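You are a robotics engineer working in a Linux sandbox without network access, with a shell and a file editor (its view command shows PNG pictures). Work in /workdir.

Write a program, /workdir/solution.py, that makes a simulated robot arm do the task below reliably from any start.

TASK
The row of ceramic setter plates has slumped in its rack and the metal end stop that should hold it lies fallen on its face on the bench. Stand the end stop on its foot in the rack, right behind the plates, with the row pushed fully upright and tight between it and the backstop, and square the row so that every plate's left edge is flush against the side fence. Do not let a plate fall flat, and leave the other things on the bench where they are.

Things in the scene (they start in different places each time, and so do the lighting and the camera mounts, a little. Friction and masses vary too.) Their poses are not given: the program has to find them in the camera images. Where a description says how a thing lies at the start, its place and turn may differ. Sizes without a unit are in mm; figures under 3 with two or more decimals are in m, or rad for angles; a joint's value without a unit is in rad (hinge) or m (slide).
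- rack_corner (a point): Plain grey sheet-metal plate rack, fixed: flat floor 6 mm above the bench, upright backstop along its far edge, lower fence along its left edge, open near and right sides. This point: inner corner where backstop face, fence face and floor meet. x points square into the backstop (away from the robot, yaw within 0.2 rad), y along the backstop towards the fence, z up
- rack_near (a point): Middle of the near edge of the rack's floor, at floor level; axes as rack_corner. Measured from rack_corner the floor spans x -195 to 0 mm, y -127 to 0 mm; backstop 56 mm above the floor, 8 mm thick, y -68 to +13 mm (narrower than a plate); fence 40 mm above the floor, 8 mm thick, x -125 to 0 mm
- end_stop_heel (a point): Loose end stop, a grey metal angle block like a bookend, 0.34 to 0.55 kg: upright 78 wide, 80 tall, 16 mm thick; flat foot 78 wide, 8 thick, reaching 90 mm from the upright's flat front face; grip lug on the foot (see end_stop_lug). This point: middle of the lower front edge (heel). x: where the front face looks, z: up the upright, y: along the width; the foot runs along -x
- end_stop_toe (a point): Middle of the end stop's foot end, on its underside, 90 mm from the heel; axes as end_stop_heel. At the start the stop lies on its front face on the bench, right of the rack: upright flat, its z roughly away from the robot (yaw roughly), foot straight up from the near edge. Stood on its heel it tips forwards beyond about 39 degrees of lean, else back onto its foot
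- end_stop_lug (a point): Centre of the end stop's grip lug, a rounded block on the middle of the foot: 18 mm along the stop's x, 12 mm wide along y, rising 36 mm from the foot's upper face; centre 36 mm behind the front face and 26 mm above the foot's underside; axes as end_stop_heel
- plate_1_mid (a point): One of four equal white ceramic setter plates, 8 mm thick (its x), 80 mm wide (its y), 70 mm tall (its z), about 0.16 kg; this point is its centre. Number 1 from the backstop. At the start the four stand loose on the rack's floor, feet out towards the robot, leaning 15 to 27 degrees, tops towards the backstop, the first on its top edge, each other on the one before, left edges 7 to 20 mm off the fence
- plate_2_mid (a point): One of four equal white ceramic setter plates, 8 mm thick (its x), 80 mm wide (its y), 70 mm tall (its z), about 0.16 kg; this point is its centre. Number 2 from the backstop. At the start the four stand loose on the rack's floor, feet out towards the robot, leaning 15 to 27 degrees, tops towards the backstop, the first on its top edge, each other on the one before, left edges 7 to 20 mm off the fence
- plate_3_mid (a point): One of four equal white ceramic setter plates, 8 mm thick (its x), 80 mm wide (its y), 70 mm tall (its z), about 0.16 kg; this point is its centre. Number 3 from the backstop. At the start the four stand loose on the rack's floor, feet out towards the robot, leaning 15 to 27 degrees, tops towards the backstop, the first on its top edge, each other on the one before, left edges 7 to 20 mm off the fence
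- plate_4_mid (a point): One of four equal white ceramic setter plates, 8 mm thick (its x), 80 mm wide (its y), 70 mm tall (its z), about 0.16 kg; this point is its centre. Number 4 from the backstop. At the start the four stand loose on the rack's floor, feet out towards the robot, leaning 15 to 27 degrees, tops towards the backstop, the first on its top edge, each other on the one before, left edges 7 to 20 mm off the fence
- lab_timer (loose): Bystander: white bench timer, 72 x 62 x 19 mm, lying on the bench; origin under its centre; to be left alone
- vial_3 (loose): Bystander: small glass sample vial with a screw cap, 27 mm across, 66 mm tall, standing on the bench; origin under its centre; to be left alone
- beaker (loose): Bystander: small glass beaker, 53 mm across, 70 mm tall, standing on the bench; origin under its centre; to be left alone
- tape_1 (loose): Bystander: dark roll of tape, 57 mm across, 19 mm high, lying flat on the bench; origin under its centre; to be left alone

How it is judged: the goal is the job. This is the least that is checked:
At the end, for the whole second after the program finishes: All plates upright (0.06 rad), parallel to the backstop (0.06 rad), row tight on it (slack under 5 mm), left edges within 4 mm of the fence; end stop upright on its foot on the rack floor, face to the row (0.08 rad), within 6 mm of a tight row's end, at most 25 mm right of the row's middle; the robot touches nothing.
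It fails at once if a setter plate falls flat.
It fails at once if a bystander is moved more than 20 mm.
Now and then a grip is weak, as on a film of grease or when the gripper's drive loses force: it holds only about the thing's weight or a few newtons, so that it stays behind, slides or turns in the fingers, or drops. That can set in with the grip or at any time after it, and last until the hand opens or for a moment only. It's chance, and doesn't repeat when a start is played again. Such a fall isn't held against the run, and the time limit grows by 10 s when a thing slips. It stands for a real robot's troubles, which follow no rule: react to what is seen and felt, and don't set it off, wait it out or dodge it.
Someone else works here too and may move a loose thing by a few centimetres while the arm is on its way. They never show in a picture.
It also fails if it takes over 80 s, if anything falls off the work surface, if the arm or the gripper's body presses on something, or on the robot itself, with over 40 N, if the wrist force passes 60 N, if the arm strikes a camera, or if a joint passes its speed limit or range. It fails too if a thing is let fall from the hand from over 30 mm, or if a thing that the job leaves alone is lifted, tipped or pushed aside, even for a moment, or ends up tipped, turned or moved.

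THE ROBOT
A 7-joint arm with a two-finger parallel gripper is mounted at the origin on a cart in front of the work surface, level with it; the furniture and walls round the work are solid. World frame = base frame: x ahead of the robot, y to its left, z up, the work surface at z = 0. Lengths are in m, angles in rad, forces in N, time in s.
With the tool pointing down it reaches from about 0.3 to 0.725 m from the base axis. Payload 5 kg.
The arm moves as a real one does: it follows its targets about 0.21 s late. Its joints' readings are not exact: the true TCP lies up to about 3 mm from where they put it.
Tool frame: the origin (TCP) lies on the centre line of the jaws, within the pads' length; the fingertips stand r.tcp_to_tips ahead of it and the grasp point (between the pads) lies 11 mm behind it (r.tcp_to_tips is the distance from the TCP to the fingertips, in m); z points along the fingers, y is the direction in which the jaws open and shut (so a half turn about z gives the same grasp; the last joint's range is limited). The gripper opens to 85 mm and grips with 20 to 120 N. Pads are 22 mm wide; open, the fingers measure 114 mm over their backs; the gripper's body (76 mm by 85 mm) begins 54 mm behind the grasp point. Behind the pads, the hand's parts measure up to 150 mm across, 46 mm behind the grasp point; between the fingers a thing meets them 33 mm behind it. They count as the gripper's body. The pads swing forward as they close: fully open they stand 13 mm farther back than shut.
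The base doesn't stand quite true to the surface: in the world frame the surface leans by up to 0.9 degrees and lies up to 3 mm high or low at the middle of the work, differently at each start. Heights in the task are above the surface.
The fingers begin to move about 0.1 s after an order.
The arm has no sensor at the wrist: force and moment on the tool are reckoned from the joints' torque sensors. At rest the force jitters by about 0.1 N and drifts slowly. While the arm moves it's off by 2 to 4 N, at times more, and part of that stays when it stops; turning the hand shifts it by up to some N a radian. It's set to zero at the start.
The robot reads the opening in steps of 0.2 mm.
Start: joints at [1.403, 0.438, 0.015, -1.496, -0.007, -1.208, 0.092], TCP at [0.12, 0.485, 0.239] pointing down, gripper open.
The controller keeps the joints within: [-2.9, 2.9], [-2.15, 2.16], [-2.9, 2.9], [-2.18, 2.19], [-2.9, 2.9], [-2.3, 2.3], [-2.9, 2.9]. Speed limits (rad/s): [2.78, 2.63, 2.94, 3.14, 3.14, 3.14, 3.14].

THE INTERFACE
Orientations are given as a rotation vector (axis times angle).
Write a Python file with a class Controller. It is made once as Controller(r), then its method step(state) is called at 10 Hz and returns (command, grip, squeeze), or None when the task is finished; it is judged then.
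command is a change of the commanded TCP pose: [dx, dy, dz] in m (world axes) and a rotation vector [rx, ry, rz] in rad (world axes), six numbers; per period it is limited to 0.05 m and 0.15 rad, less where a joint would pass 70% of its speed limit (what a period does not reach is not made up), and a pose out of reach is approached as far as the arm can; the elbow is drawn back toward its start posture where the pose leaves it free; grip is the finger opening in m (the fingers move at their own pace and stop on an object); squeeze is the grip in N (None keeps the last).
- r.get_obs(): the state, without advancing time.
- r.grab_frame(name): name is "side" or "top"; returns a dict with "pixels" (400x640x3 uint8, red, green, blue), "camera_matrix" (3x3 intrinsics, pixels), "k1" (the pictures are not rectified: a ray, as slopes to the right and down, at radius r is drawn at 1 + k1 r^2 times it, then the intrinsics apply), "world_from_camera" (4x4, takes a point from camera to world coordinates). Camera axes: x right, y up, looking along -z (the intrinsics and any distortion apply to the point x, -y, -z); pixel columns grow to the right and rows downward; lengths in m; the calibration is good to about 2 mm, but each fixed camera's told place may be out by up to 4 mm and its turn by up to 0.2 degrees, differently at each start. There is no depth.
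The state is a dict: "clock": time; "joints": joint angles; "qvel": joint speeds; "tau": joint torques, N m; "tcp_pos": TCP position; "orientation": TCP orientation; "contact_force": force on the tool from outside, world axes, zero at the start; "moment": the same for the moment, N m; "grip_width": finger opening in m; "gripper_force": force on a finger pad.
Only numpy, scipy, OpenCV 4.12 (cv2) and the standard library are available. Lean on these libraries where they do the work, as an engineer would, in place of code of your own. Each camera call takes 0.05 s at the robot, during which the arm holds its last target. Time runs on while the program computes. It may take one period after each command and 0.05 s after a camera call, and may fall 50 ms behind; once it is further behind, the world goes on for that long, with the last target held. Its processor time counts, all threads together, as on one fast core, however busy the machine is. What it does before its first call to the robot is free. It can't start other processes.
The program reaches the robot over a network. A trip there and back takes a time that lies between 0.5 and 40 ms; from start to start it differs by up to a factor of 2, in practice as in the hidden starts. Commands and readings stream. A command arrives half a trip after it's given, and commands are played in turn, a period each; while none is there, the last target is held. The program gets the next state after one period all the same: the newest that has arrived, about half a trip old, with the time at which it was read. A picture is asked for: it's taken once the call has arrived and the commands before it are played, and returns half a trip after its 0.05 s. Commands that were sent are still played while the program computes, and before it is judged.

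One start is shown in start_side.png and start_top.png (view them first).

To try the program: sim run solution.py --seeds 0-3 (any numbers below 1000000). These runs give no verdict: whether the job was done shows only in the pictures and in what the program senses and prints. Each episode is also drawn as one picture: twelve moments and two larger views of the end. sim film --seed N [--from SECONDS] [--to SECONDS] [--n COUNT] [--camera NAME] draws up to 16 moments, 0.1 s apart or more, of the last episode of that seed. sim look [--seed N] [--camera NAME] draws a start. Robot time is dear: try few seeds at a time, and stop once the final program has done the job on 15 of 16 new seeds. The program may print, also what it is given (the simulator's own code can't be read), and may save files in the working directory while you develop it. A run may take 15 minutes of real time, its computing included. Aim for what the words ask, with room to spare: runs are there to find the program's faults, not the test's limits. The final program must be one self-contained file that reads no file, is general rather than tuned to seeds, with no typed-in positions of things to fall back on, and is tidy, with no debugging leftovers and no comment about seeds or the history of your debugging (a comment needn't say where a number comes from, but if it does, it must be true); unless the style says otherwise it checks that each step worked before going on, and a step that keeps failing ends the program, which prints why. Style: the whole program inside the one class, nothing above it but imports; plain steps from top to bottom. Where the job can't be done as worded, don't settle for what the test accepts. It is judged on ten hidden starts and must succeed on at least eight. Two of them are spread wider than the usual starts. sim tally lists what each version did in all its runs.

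View /workdir/start_side.png

View /workdir/start_top.png

```bash
cd /workdir; ls -la; sim --help; sim run --help; sim film --help; sim look --help; nproc; python3 -V
```

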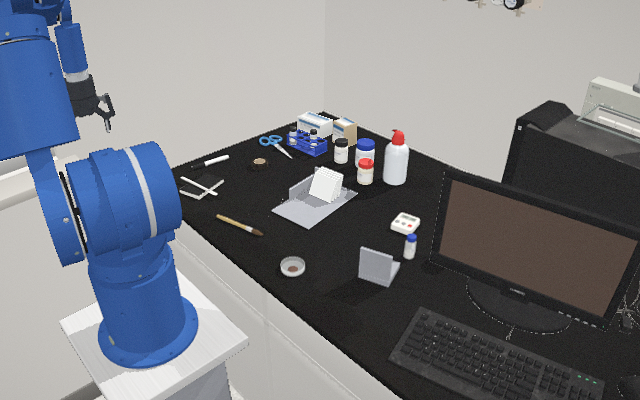

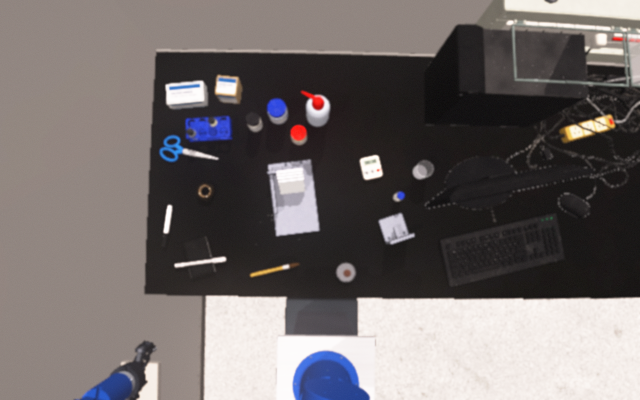

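```text
total 732
drwxr-xr-x  3 agent agent   4096 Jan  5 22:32 .
drwxr-xr-x 23 root  root    4096 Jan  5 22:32 ..
drwxr-xr-x  2 agent agent   4096 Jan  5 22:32 pics
-rw-r--r--  1 agent agent 412489 Jan  1  1970 start_side.png
-rw-r--r--  1 agent agent 321840 Jan  1  1970 start_top.png
usage: sim [-h] {run,look,film,tally} ...

positional arguments:
  {run,look,film,tally}

options:
  -h, --help            show this help message and exit
usage: sim run [-h] [--seeds SEEDS] [--film] program

positional arguments:
  program

options:
  -h, --help     show this help message and exit
  --seeds SEEDS
  --film
usage: sim film [-h] [--seed SEED] [--from START] [--to STOP] [--n N]
                [--camera CAMERA]

options:
  -h, --help       show this help message and exit
  --seed SEED
  --from START
  --to STOP
  --n N
  --camera CAMERA
usage: sim look [-h] [--seed SEED] [--camera CAMERA]

options:
  -h, --help       show this help message and exit
  --seed SEED
  --camera CAMERA
4
Python 3.13.15
```

```bash
cd /workdir; mkdir -p d; cat > grab.py <<'E'
import numpy as np, pickle, time, os
class Controller:
    def __init__(s,r):
        s.r=r
        o=r.get_obs()
        fr={n:[r.grab_frame(n) for i in range(4)] for n in('side','top')}
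        k=len(os.listdir('d'))
        tag='%.6f'%fr['top'][0]['world_from_camera'][0,3]
        pickle.dump((o,fr),open('d/f_%s.pkl'%tag,'wb'))
        print(tag,o,r.tcp_to_tips,[a for a in dir(r) if a[0]!='_'])
        for n in fr: print({k:v for k,v in fr[n][0].items() if k!='pixels'})
    def step(s,st): return None
E
sim run grab.py --seeds 0-1; sim look --seed 2; ls d pics; sim tally
```

```text
seed 0: ran (1.74 s)
  peaks (forces smoothed over 0.04 s; joint_speed as a share of its limit): {'wrist_N': 0.03, 'joint_speed': 0.0}
  printed:
    0.480571 {'clock': 0.0, 'joints': array([ 1.40328324,  0.43813412,  0.01511692, -1.49680384, -0.00671504,
           -1.20803876,  0.09173007]), 'qvel': array([-0.00077737, -0.00029583, -0.0005202 ,  0.00015043,  0.00052319,
            0.00046451,  0.00020325]), 'tau': array([ 2.93588248e-02, -5.27914724e+01, -3.57898576e+00,  1.88565287e+01,
           -1.11509367e+00, -3.19149942e-02,  5.20602666e-03]), 'tcp_pos': array([0.12006786, 0.48498387, 0.23877736]), 'orientation': array([ 2.47337524e+00,  1.93569398e+00, -1.67220001e-03]), 'contact_force': array([0., 0., 0.]), 'moment': array([-0.00287144, -0.00185735, -0.0043191 ]), 'gripper_force': 0.0, 'grip_width': 0.08547} 0.008 ['Unreachable', 'get_obs', 'grab_frame', 'tcp_to_tips']
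    {'camera_matrix': array([[487.04646258,   0.        , 319.53888185],
           [  0.        , 487.04646258, 199.36900334],
           [  0.        ,   0.        ,   1.        ]]), 'k1': -0.14742056807373877, 'world_from_camera': array([[ 0.68643477,  0.40038904, -0.60703866, -0.25144912],
           [-0.72675489,  0.34880257, -0.59174666, -0.75269666],
           [-0.02519223,  0.84736379,  0.5304149 ,  0.78205167],
           [ 0.        ,  0.        ,  0.        ,  1.        ]])}
    {'camera_matrix': array([[432.57434434,   0.        , 318.99904873],
           [  0.        , 432.57434434, 208.30767188],
           [  0.        ,   0.        ,   1.        ]]), 'k1': -0.07698249411803386, 'world_from_camera': array([[ 0.00410715,  0.99805481, -0.06220717,  0.48057138],
           [-0.99996962,  0.003687  , -0.00686726,  0.0448417 ],
           [-0.00662454,  0.06223349,  0.99803963,  1.39583409],
           [ 0.        ,  0.        ,  0.        ,  1.        ]])}
seed 1: ran (1.75 s)
  peaks (forces smoothed over 0.04 s; joint_speed as a share of its limit): {'wrist_N': 0.02, 'joint_speed': 0.0}
  printed:
    0.499729 {'clock': 0.0, 'joints': array([ 1.40331474,  0.43814414,  0.01509364, -1.4968268 , -0.00670698,
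           -1.20799074,  0.09169194]), 'qvel': array([-0.0005814 , -0.00015236,  0.00064701,  0.00046083,  0.00045809,
            0.00051729,  0.00030283]), 'tau': array([-7.12265150e-01, -5.21175829e+01, -3.72137310e+00,  1.89761411e+01,
           -1.14587812e+00,  5.27293214e-03,  5.06960273e-03]), 'tcp_pos': array([0.12006139, 0.48498817, 0.23876595]), 'orientation': array([ 2.47333773e+00,  1.93575600e+00, -1.65291202e-03]), 'contact_force': array([0., 0., 0.]), 'moment': array([ 0.00426214, -0.00975157,  0.0028851 ]), 'gripper_force': 0.0, 'grip_width': 0.08547} 0.008 ['Unreachable', 'get_obs', 'grab_frame', 'tcp_to_tips']
    {'camera_matrix': array([[487.04646258,   0.        , 319.53888185],
           [  0.        , 487.04646258, 199.36900334],
           [  0.        ,   0.        ,   1.        ]]), 'k1': -0.14742056807373877, 'world_from_camera': array([[ 0.69296289,  0.42078056, -0.58544526, -0.22401071],
           [-0.72079186,  0.38611718, -0.57564973, -0.74027246],
           [-0.01617174,  0.82088808,  0.57086008,  0.81892432],
           [ 0.        ,  0.        ,  0.        ,  1.        ]])}
    {'camera_matrix': array([[432.57434434,   0.        , 318.99904873],
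           [  0.        , 432.57434434, 208.30767188],
           [  0.        ,   0.        ,   1.        ]]), 'k1': -0.07698249411803386, 'world_from_camera': array([[-0.01928433,  0.99949395, -0.02529748,  0.4997289 ],
           [-0.99978018, -0.01906928,  0.00871459,  0.04619178],
           [ 0.00822778,  0.02545997,  0.99964198,  1.39077215],
           [ 0.        ,  0.        ,  0.        ,  1.        ]])}
2 run
picture: /workdir/pics/look_1.png
d:
f_0.480571.pkl
f_0.499729.pkl

pics:
look_1.png
version 1, grab.py: 2 runs, on seeds 0-1; peak wrist force 0 N, highest fall 0 mm, largest shift of a thing to be left alone 0 mm
The program as it stands hasn't run.
```

View /workdir/pics/look_1.png

```bash
cd /workdir; cat > zoom.py <<'E'
import pickle,glob,cv2,numpy as np
rows=[]
for f in sorted(glob.glob('d/f_*.pkl')):
    o,fr=pickle.load(open(f,'rb'))
    s=np.mean([x['pixels'] for x in fr['side']],0); t=np.mean([x['pixels'] for x in fr['top']],0)
    print(np.std([x['pixels'] for x in fr['side']],0).mean(),np.std([x['pixels'] for x in fr['top']],0).mean())
    rows.append(np.hstack([cv2.resize(s[130:310,240:450],None,fx=4,fy=4,interpolation=cv2.INTER_CUBIC),cv2.resize(t[120:300,240:450],None,fx=4,fy=4,interpolation=cv2.INTER_CUBIC)]))
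cv2.imwrite('z.png',np.vstack(rows)[...,::-1].clip(0,255).astype('u1'))
E
python3 zoom.py
```

View /workdir/z.png

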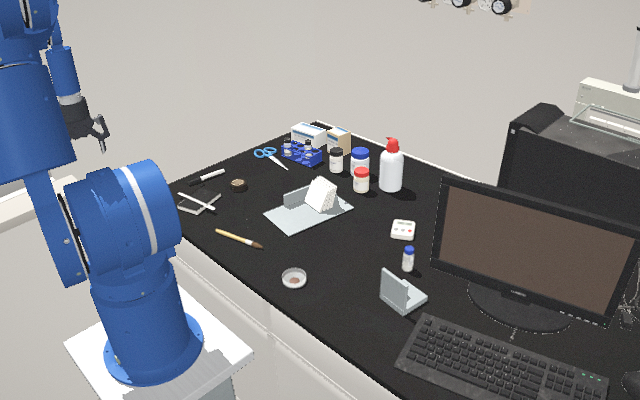

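```text
1.5242745399987074 0.7693429421211833
1.5091687781277887 0.7990674066697936
```

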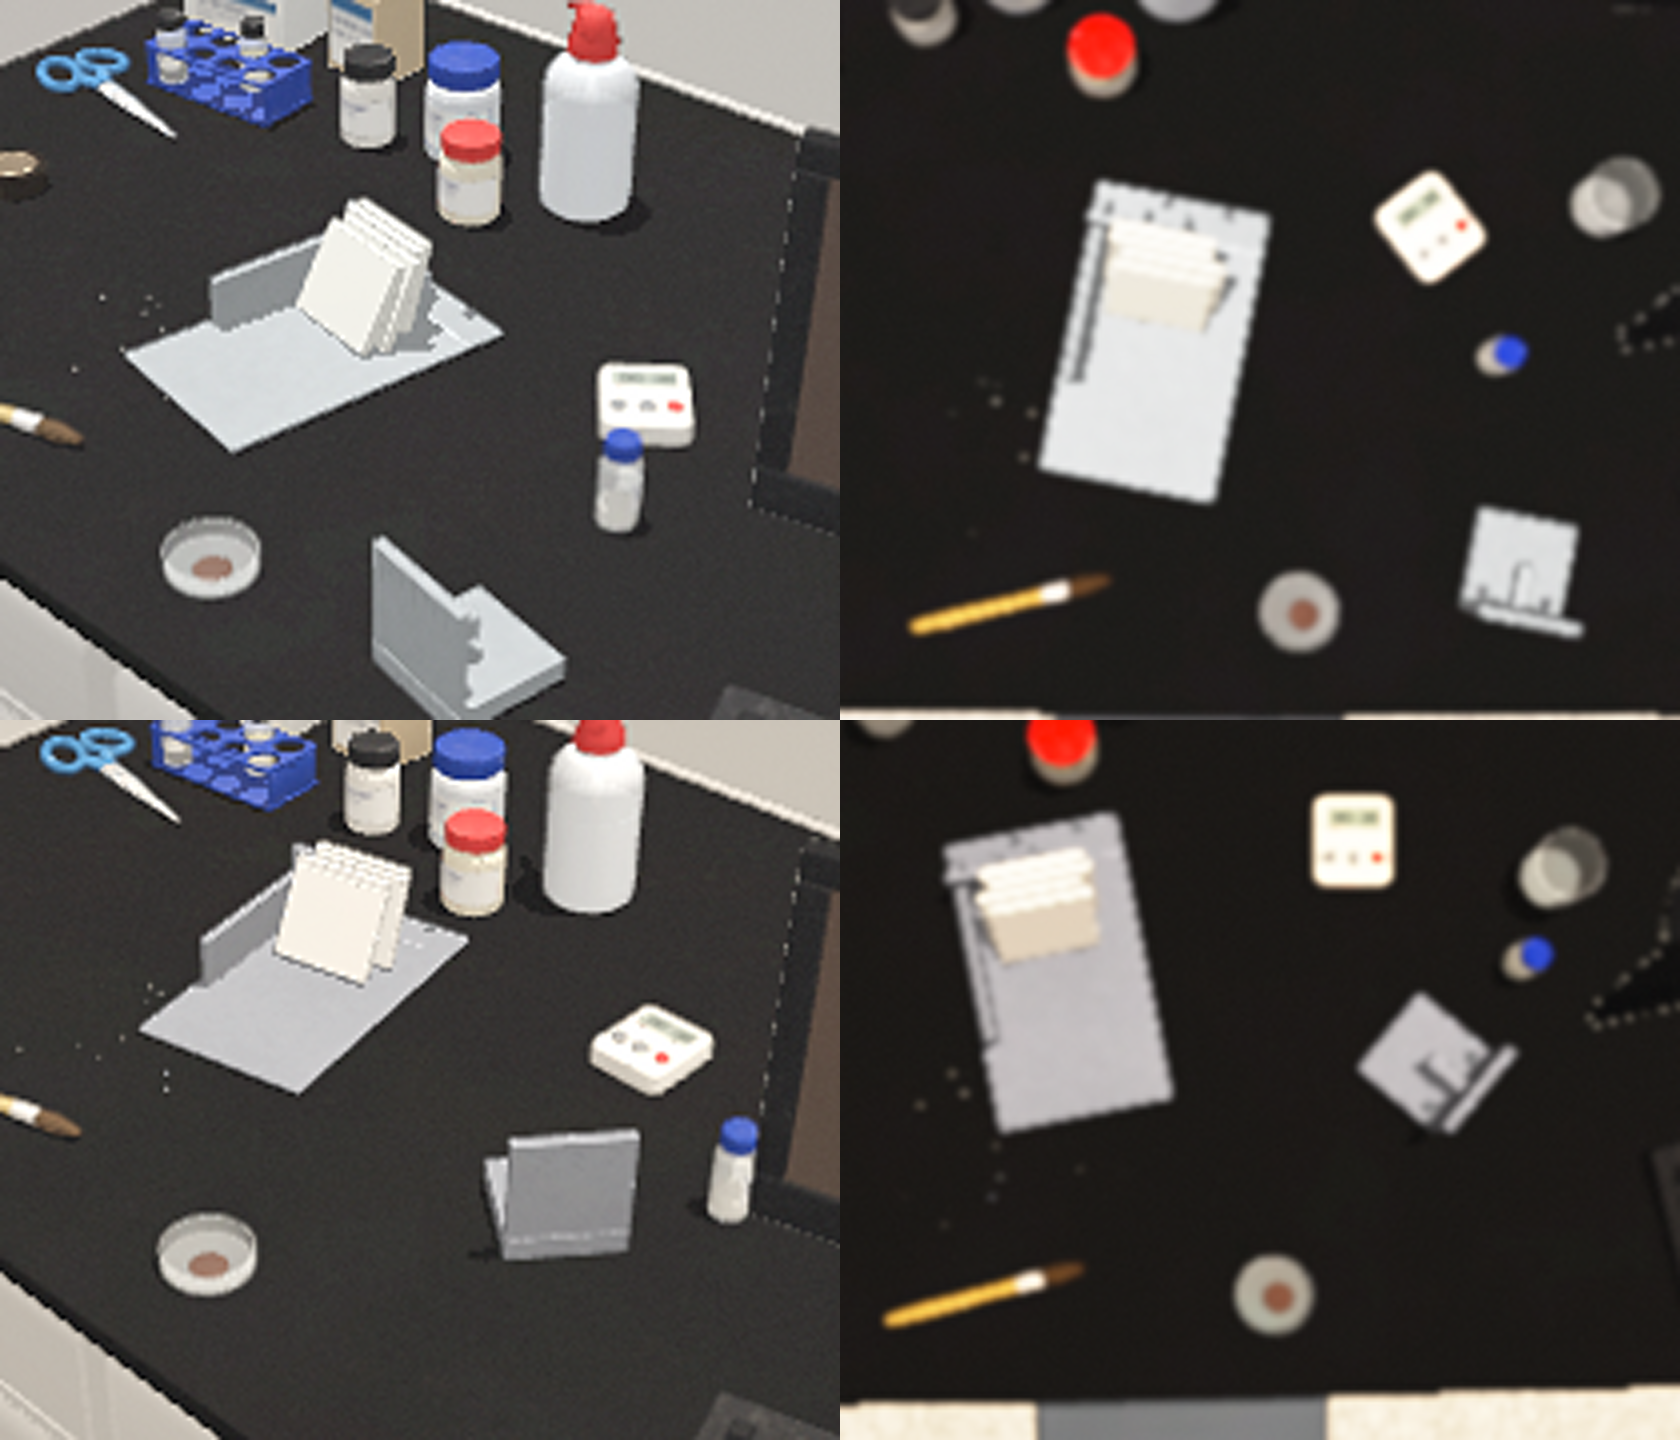

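```bash
cd /workdir; sed -i 's/range(4)/range(1)/; /print(/d' grab.py; sed -i "s/^    def step/        print(tag)\n    def step/" grab.py; sim run grab.py --seeds 2-15 | grep -v peaks | tr '\n' ' '
cat > kin.py <<'E'
import numpy as np, pickle
from scipy.spatial.transform import Rotation as R
class Controller:
    def __init__(s,r):
        s.r=r; s.log=[]; s.fr=[]; s.g=s.run()
    def run(s):
        for c,n,g in [([.3,-.3,0,0,0,-.8],15,.085),([0,-.3,-.05,0,0,-.6],15,0.0),([0,0,0,.6,0,0],10,0.04),([0,0,0,-.6,0,0],10,.008),([0,0,0,0,.5,0],10,.085)]:
            for i in range(n): yield (np.array(c)/n,g,40)
            for i in range(7): yield (np.zeros(6),g,40)
            s.fr.append((s.st,{n:s.r.grab_frame(n) for n in('side','top')}))
        pickle.dump((s.log,s.fr),open('kin.pkl','wb'))
    def step(s,st):
        s.st=st; c=next(s.g,None); s.log.append((st,c)); return c
E
sim run kin.py --seeds 0
cat > zoom.py <<'E'
import pickle,glob,cv2,numpy as np
T=[];S=[]
for f in sorted(glob.glob('d/f_*.pkl')):
    o,fr=pickle.load(open(f,'rb'))
    T.append(cv2.resize(fr['top'][0]['pixels'][110:310,230:470],None,fx=2,fy=2,interpolation=cv2.INTER_CUBIC))
    S.append(cv2.resize(fr['side'][0]['pixels'][130:330,230:470],None,fx=2,fy=2,interpolation=cv2.INTER_CUBIC))
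for n,A in(('zt',T),('zs',S)): cv2.imwrite(n+'.png',np.vstack([np.hstack(A[i:i+4]) for i in range(0,16,4)])[...,::-1])
E
python3 zoom.py
```

View /workdir/zt.png

View /workdir/zs.png

```text
seed 2: ran (1.41 s)   printed:     0.463239 seed 3: ran (1.42 s)   printed:     0.461459 seed 4: ran (1.41 s)   printed:     0.496478 seed 5: ran (1.42 s)   printed:     0.458426 seed 6: ran (1.42 s)   printed:     0.481858 seed 7: ran (1.41 s)   printed:     0.474533 seed 8: ran (1.42 s)   printed:     0.464290 seed 9: ran (1.42 s)   printed:     0.468615 seed 10: ran (1.42 s)   printed:     0.484984 seed 11: ran (1.41 s)   printed:     0.451952 seed 12: ran (1.41 s)   printed:     0.449684 seed 13: ran (1.41 s)   printed:     0.493976 seed 14: ran (1.41 s)   printed:     0.448462 seed 15: ran (1.42 s)   printed:     0.456715 14 run seed 0: ran (11.38 s)
  peaks (forces smoothed over 0.04 s; joint_speed as a share of its limit): {'wrist_N': 1.73, 'joint_speed': 0.24}
seed 0 drawn, picture: /workdir/pics/film_17_0.png
1 run
```

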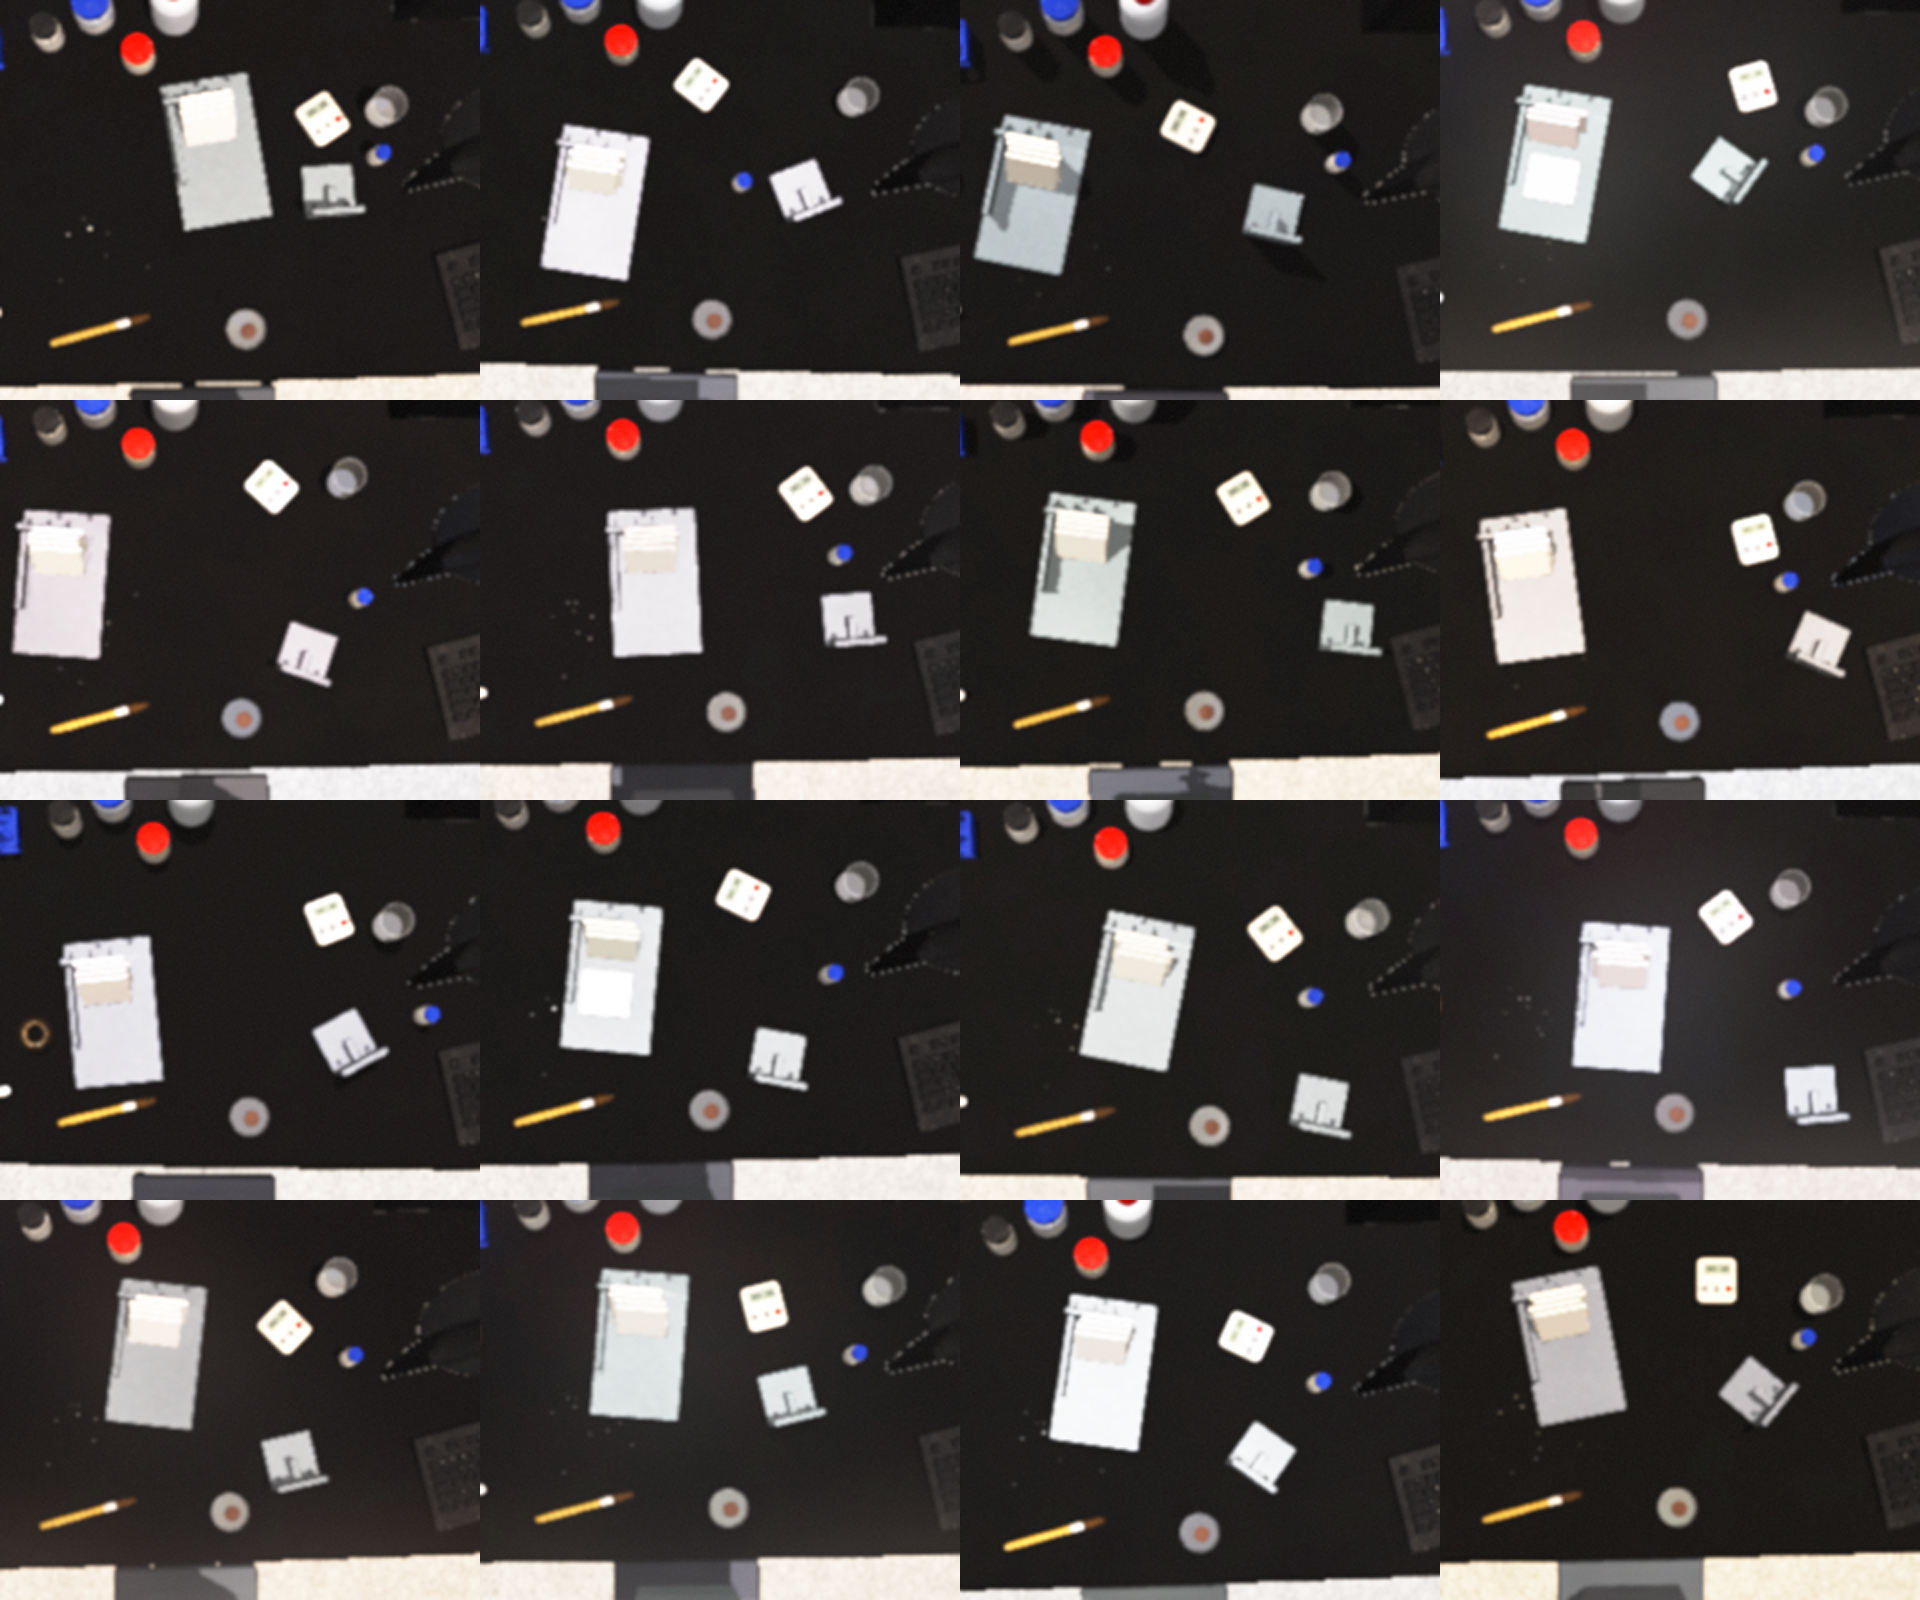

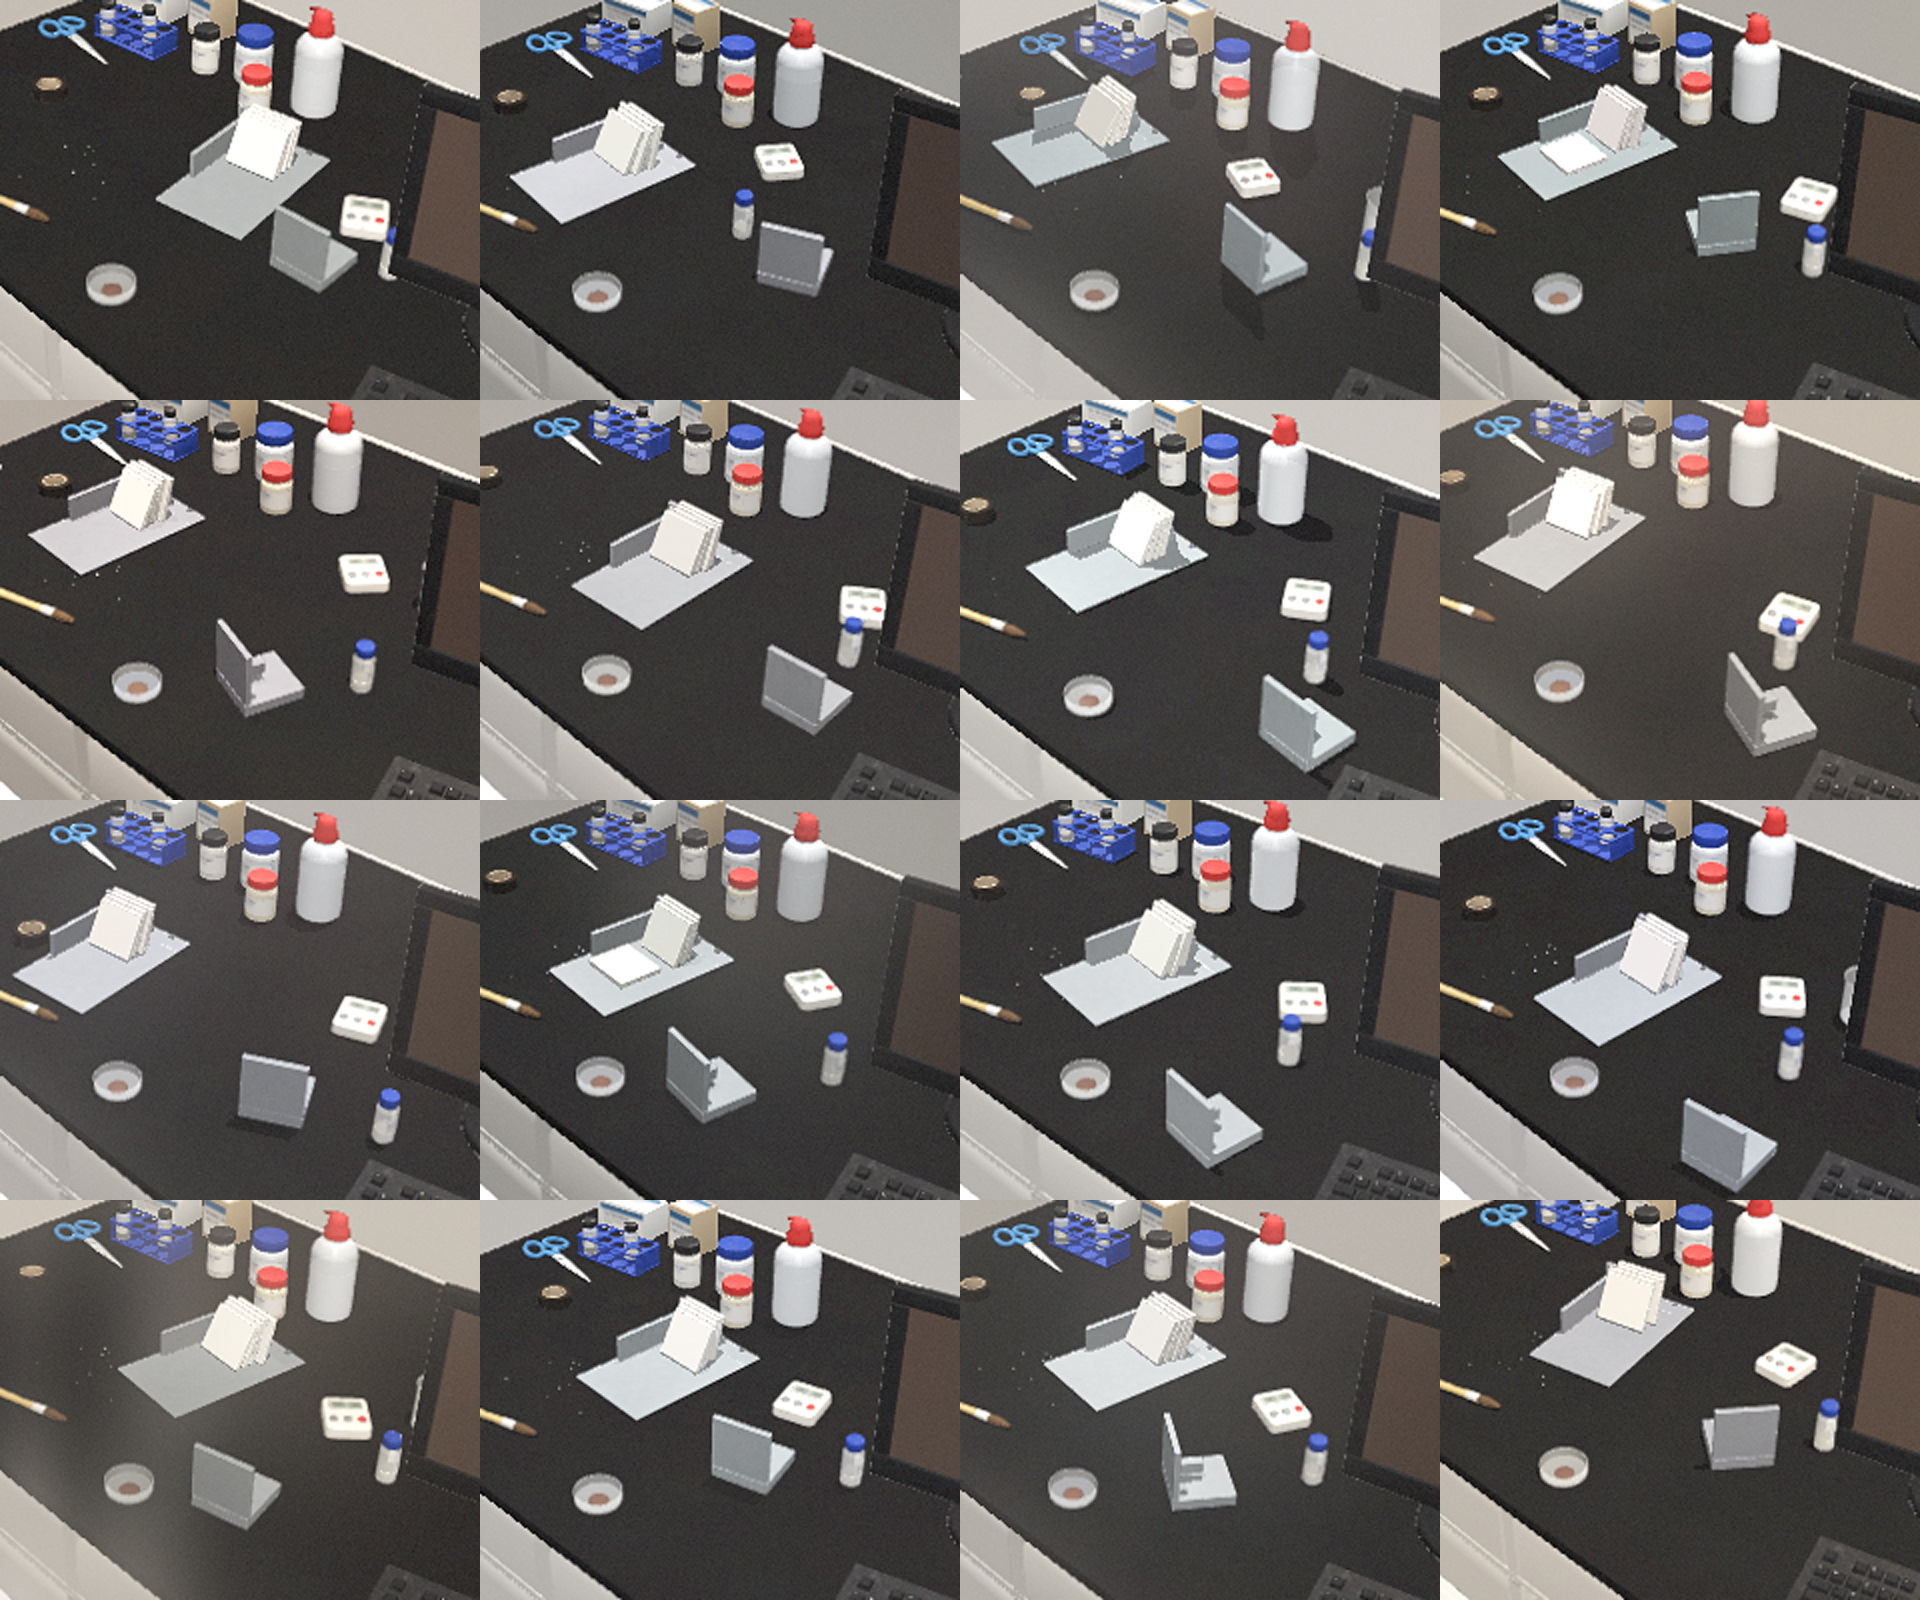

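```bash
cd /workdir; i=0; for t in 0.480571 0.499729 0.463239 0.461459 0.496478 0.458426 0.481858 0.474533 0.464290 0.468615 0.484984 0.451952 0.449684 0.493976 0.448462 0.456715; do mv d/f_$t.pkl d/s$i.pkl; i=$((i+1)); done
python3 - <<'E'
import pickle,glob,cv2,numpy as np
rows=[]
for f in (7,15,3):
    o,fr=pickle.load(open(f'd/s{f}.pkl','rb'))
    s=fr['side'][0]['pixels'];t=fr['top'][0]['pixels']
    rows.append(np.hstack([cv2.resize(s[165:250,250:370],None,fx=7,fy=7,interpolation=cv2.INTER_CUBIC),cv2.resize(t[150:235,245:345],None,fx=7,fy=7,interpolation=cv2.INTER_CUBIC)]))
cv2.imwrite('z.png',np.vstack(rows)[...,::-1])
E
```

View /workdir/z.png

View /workdir/pics/film_17_0.png

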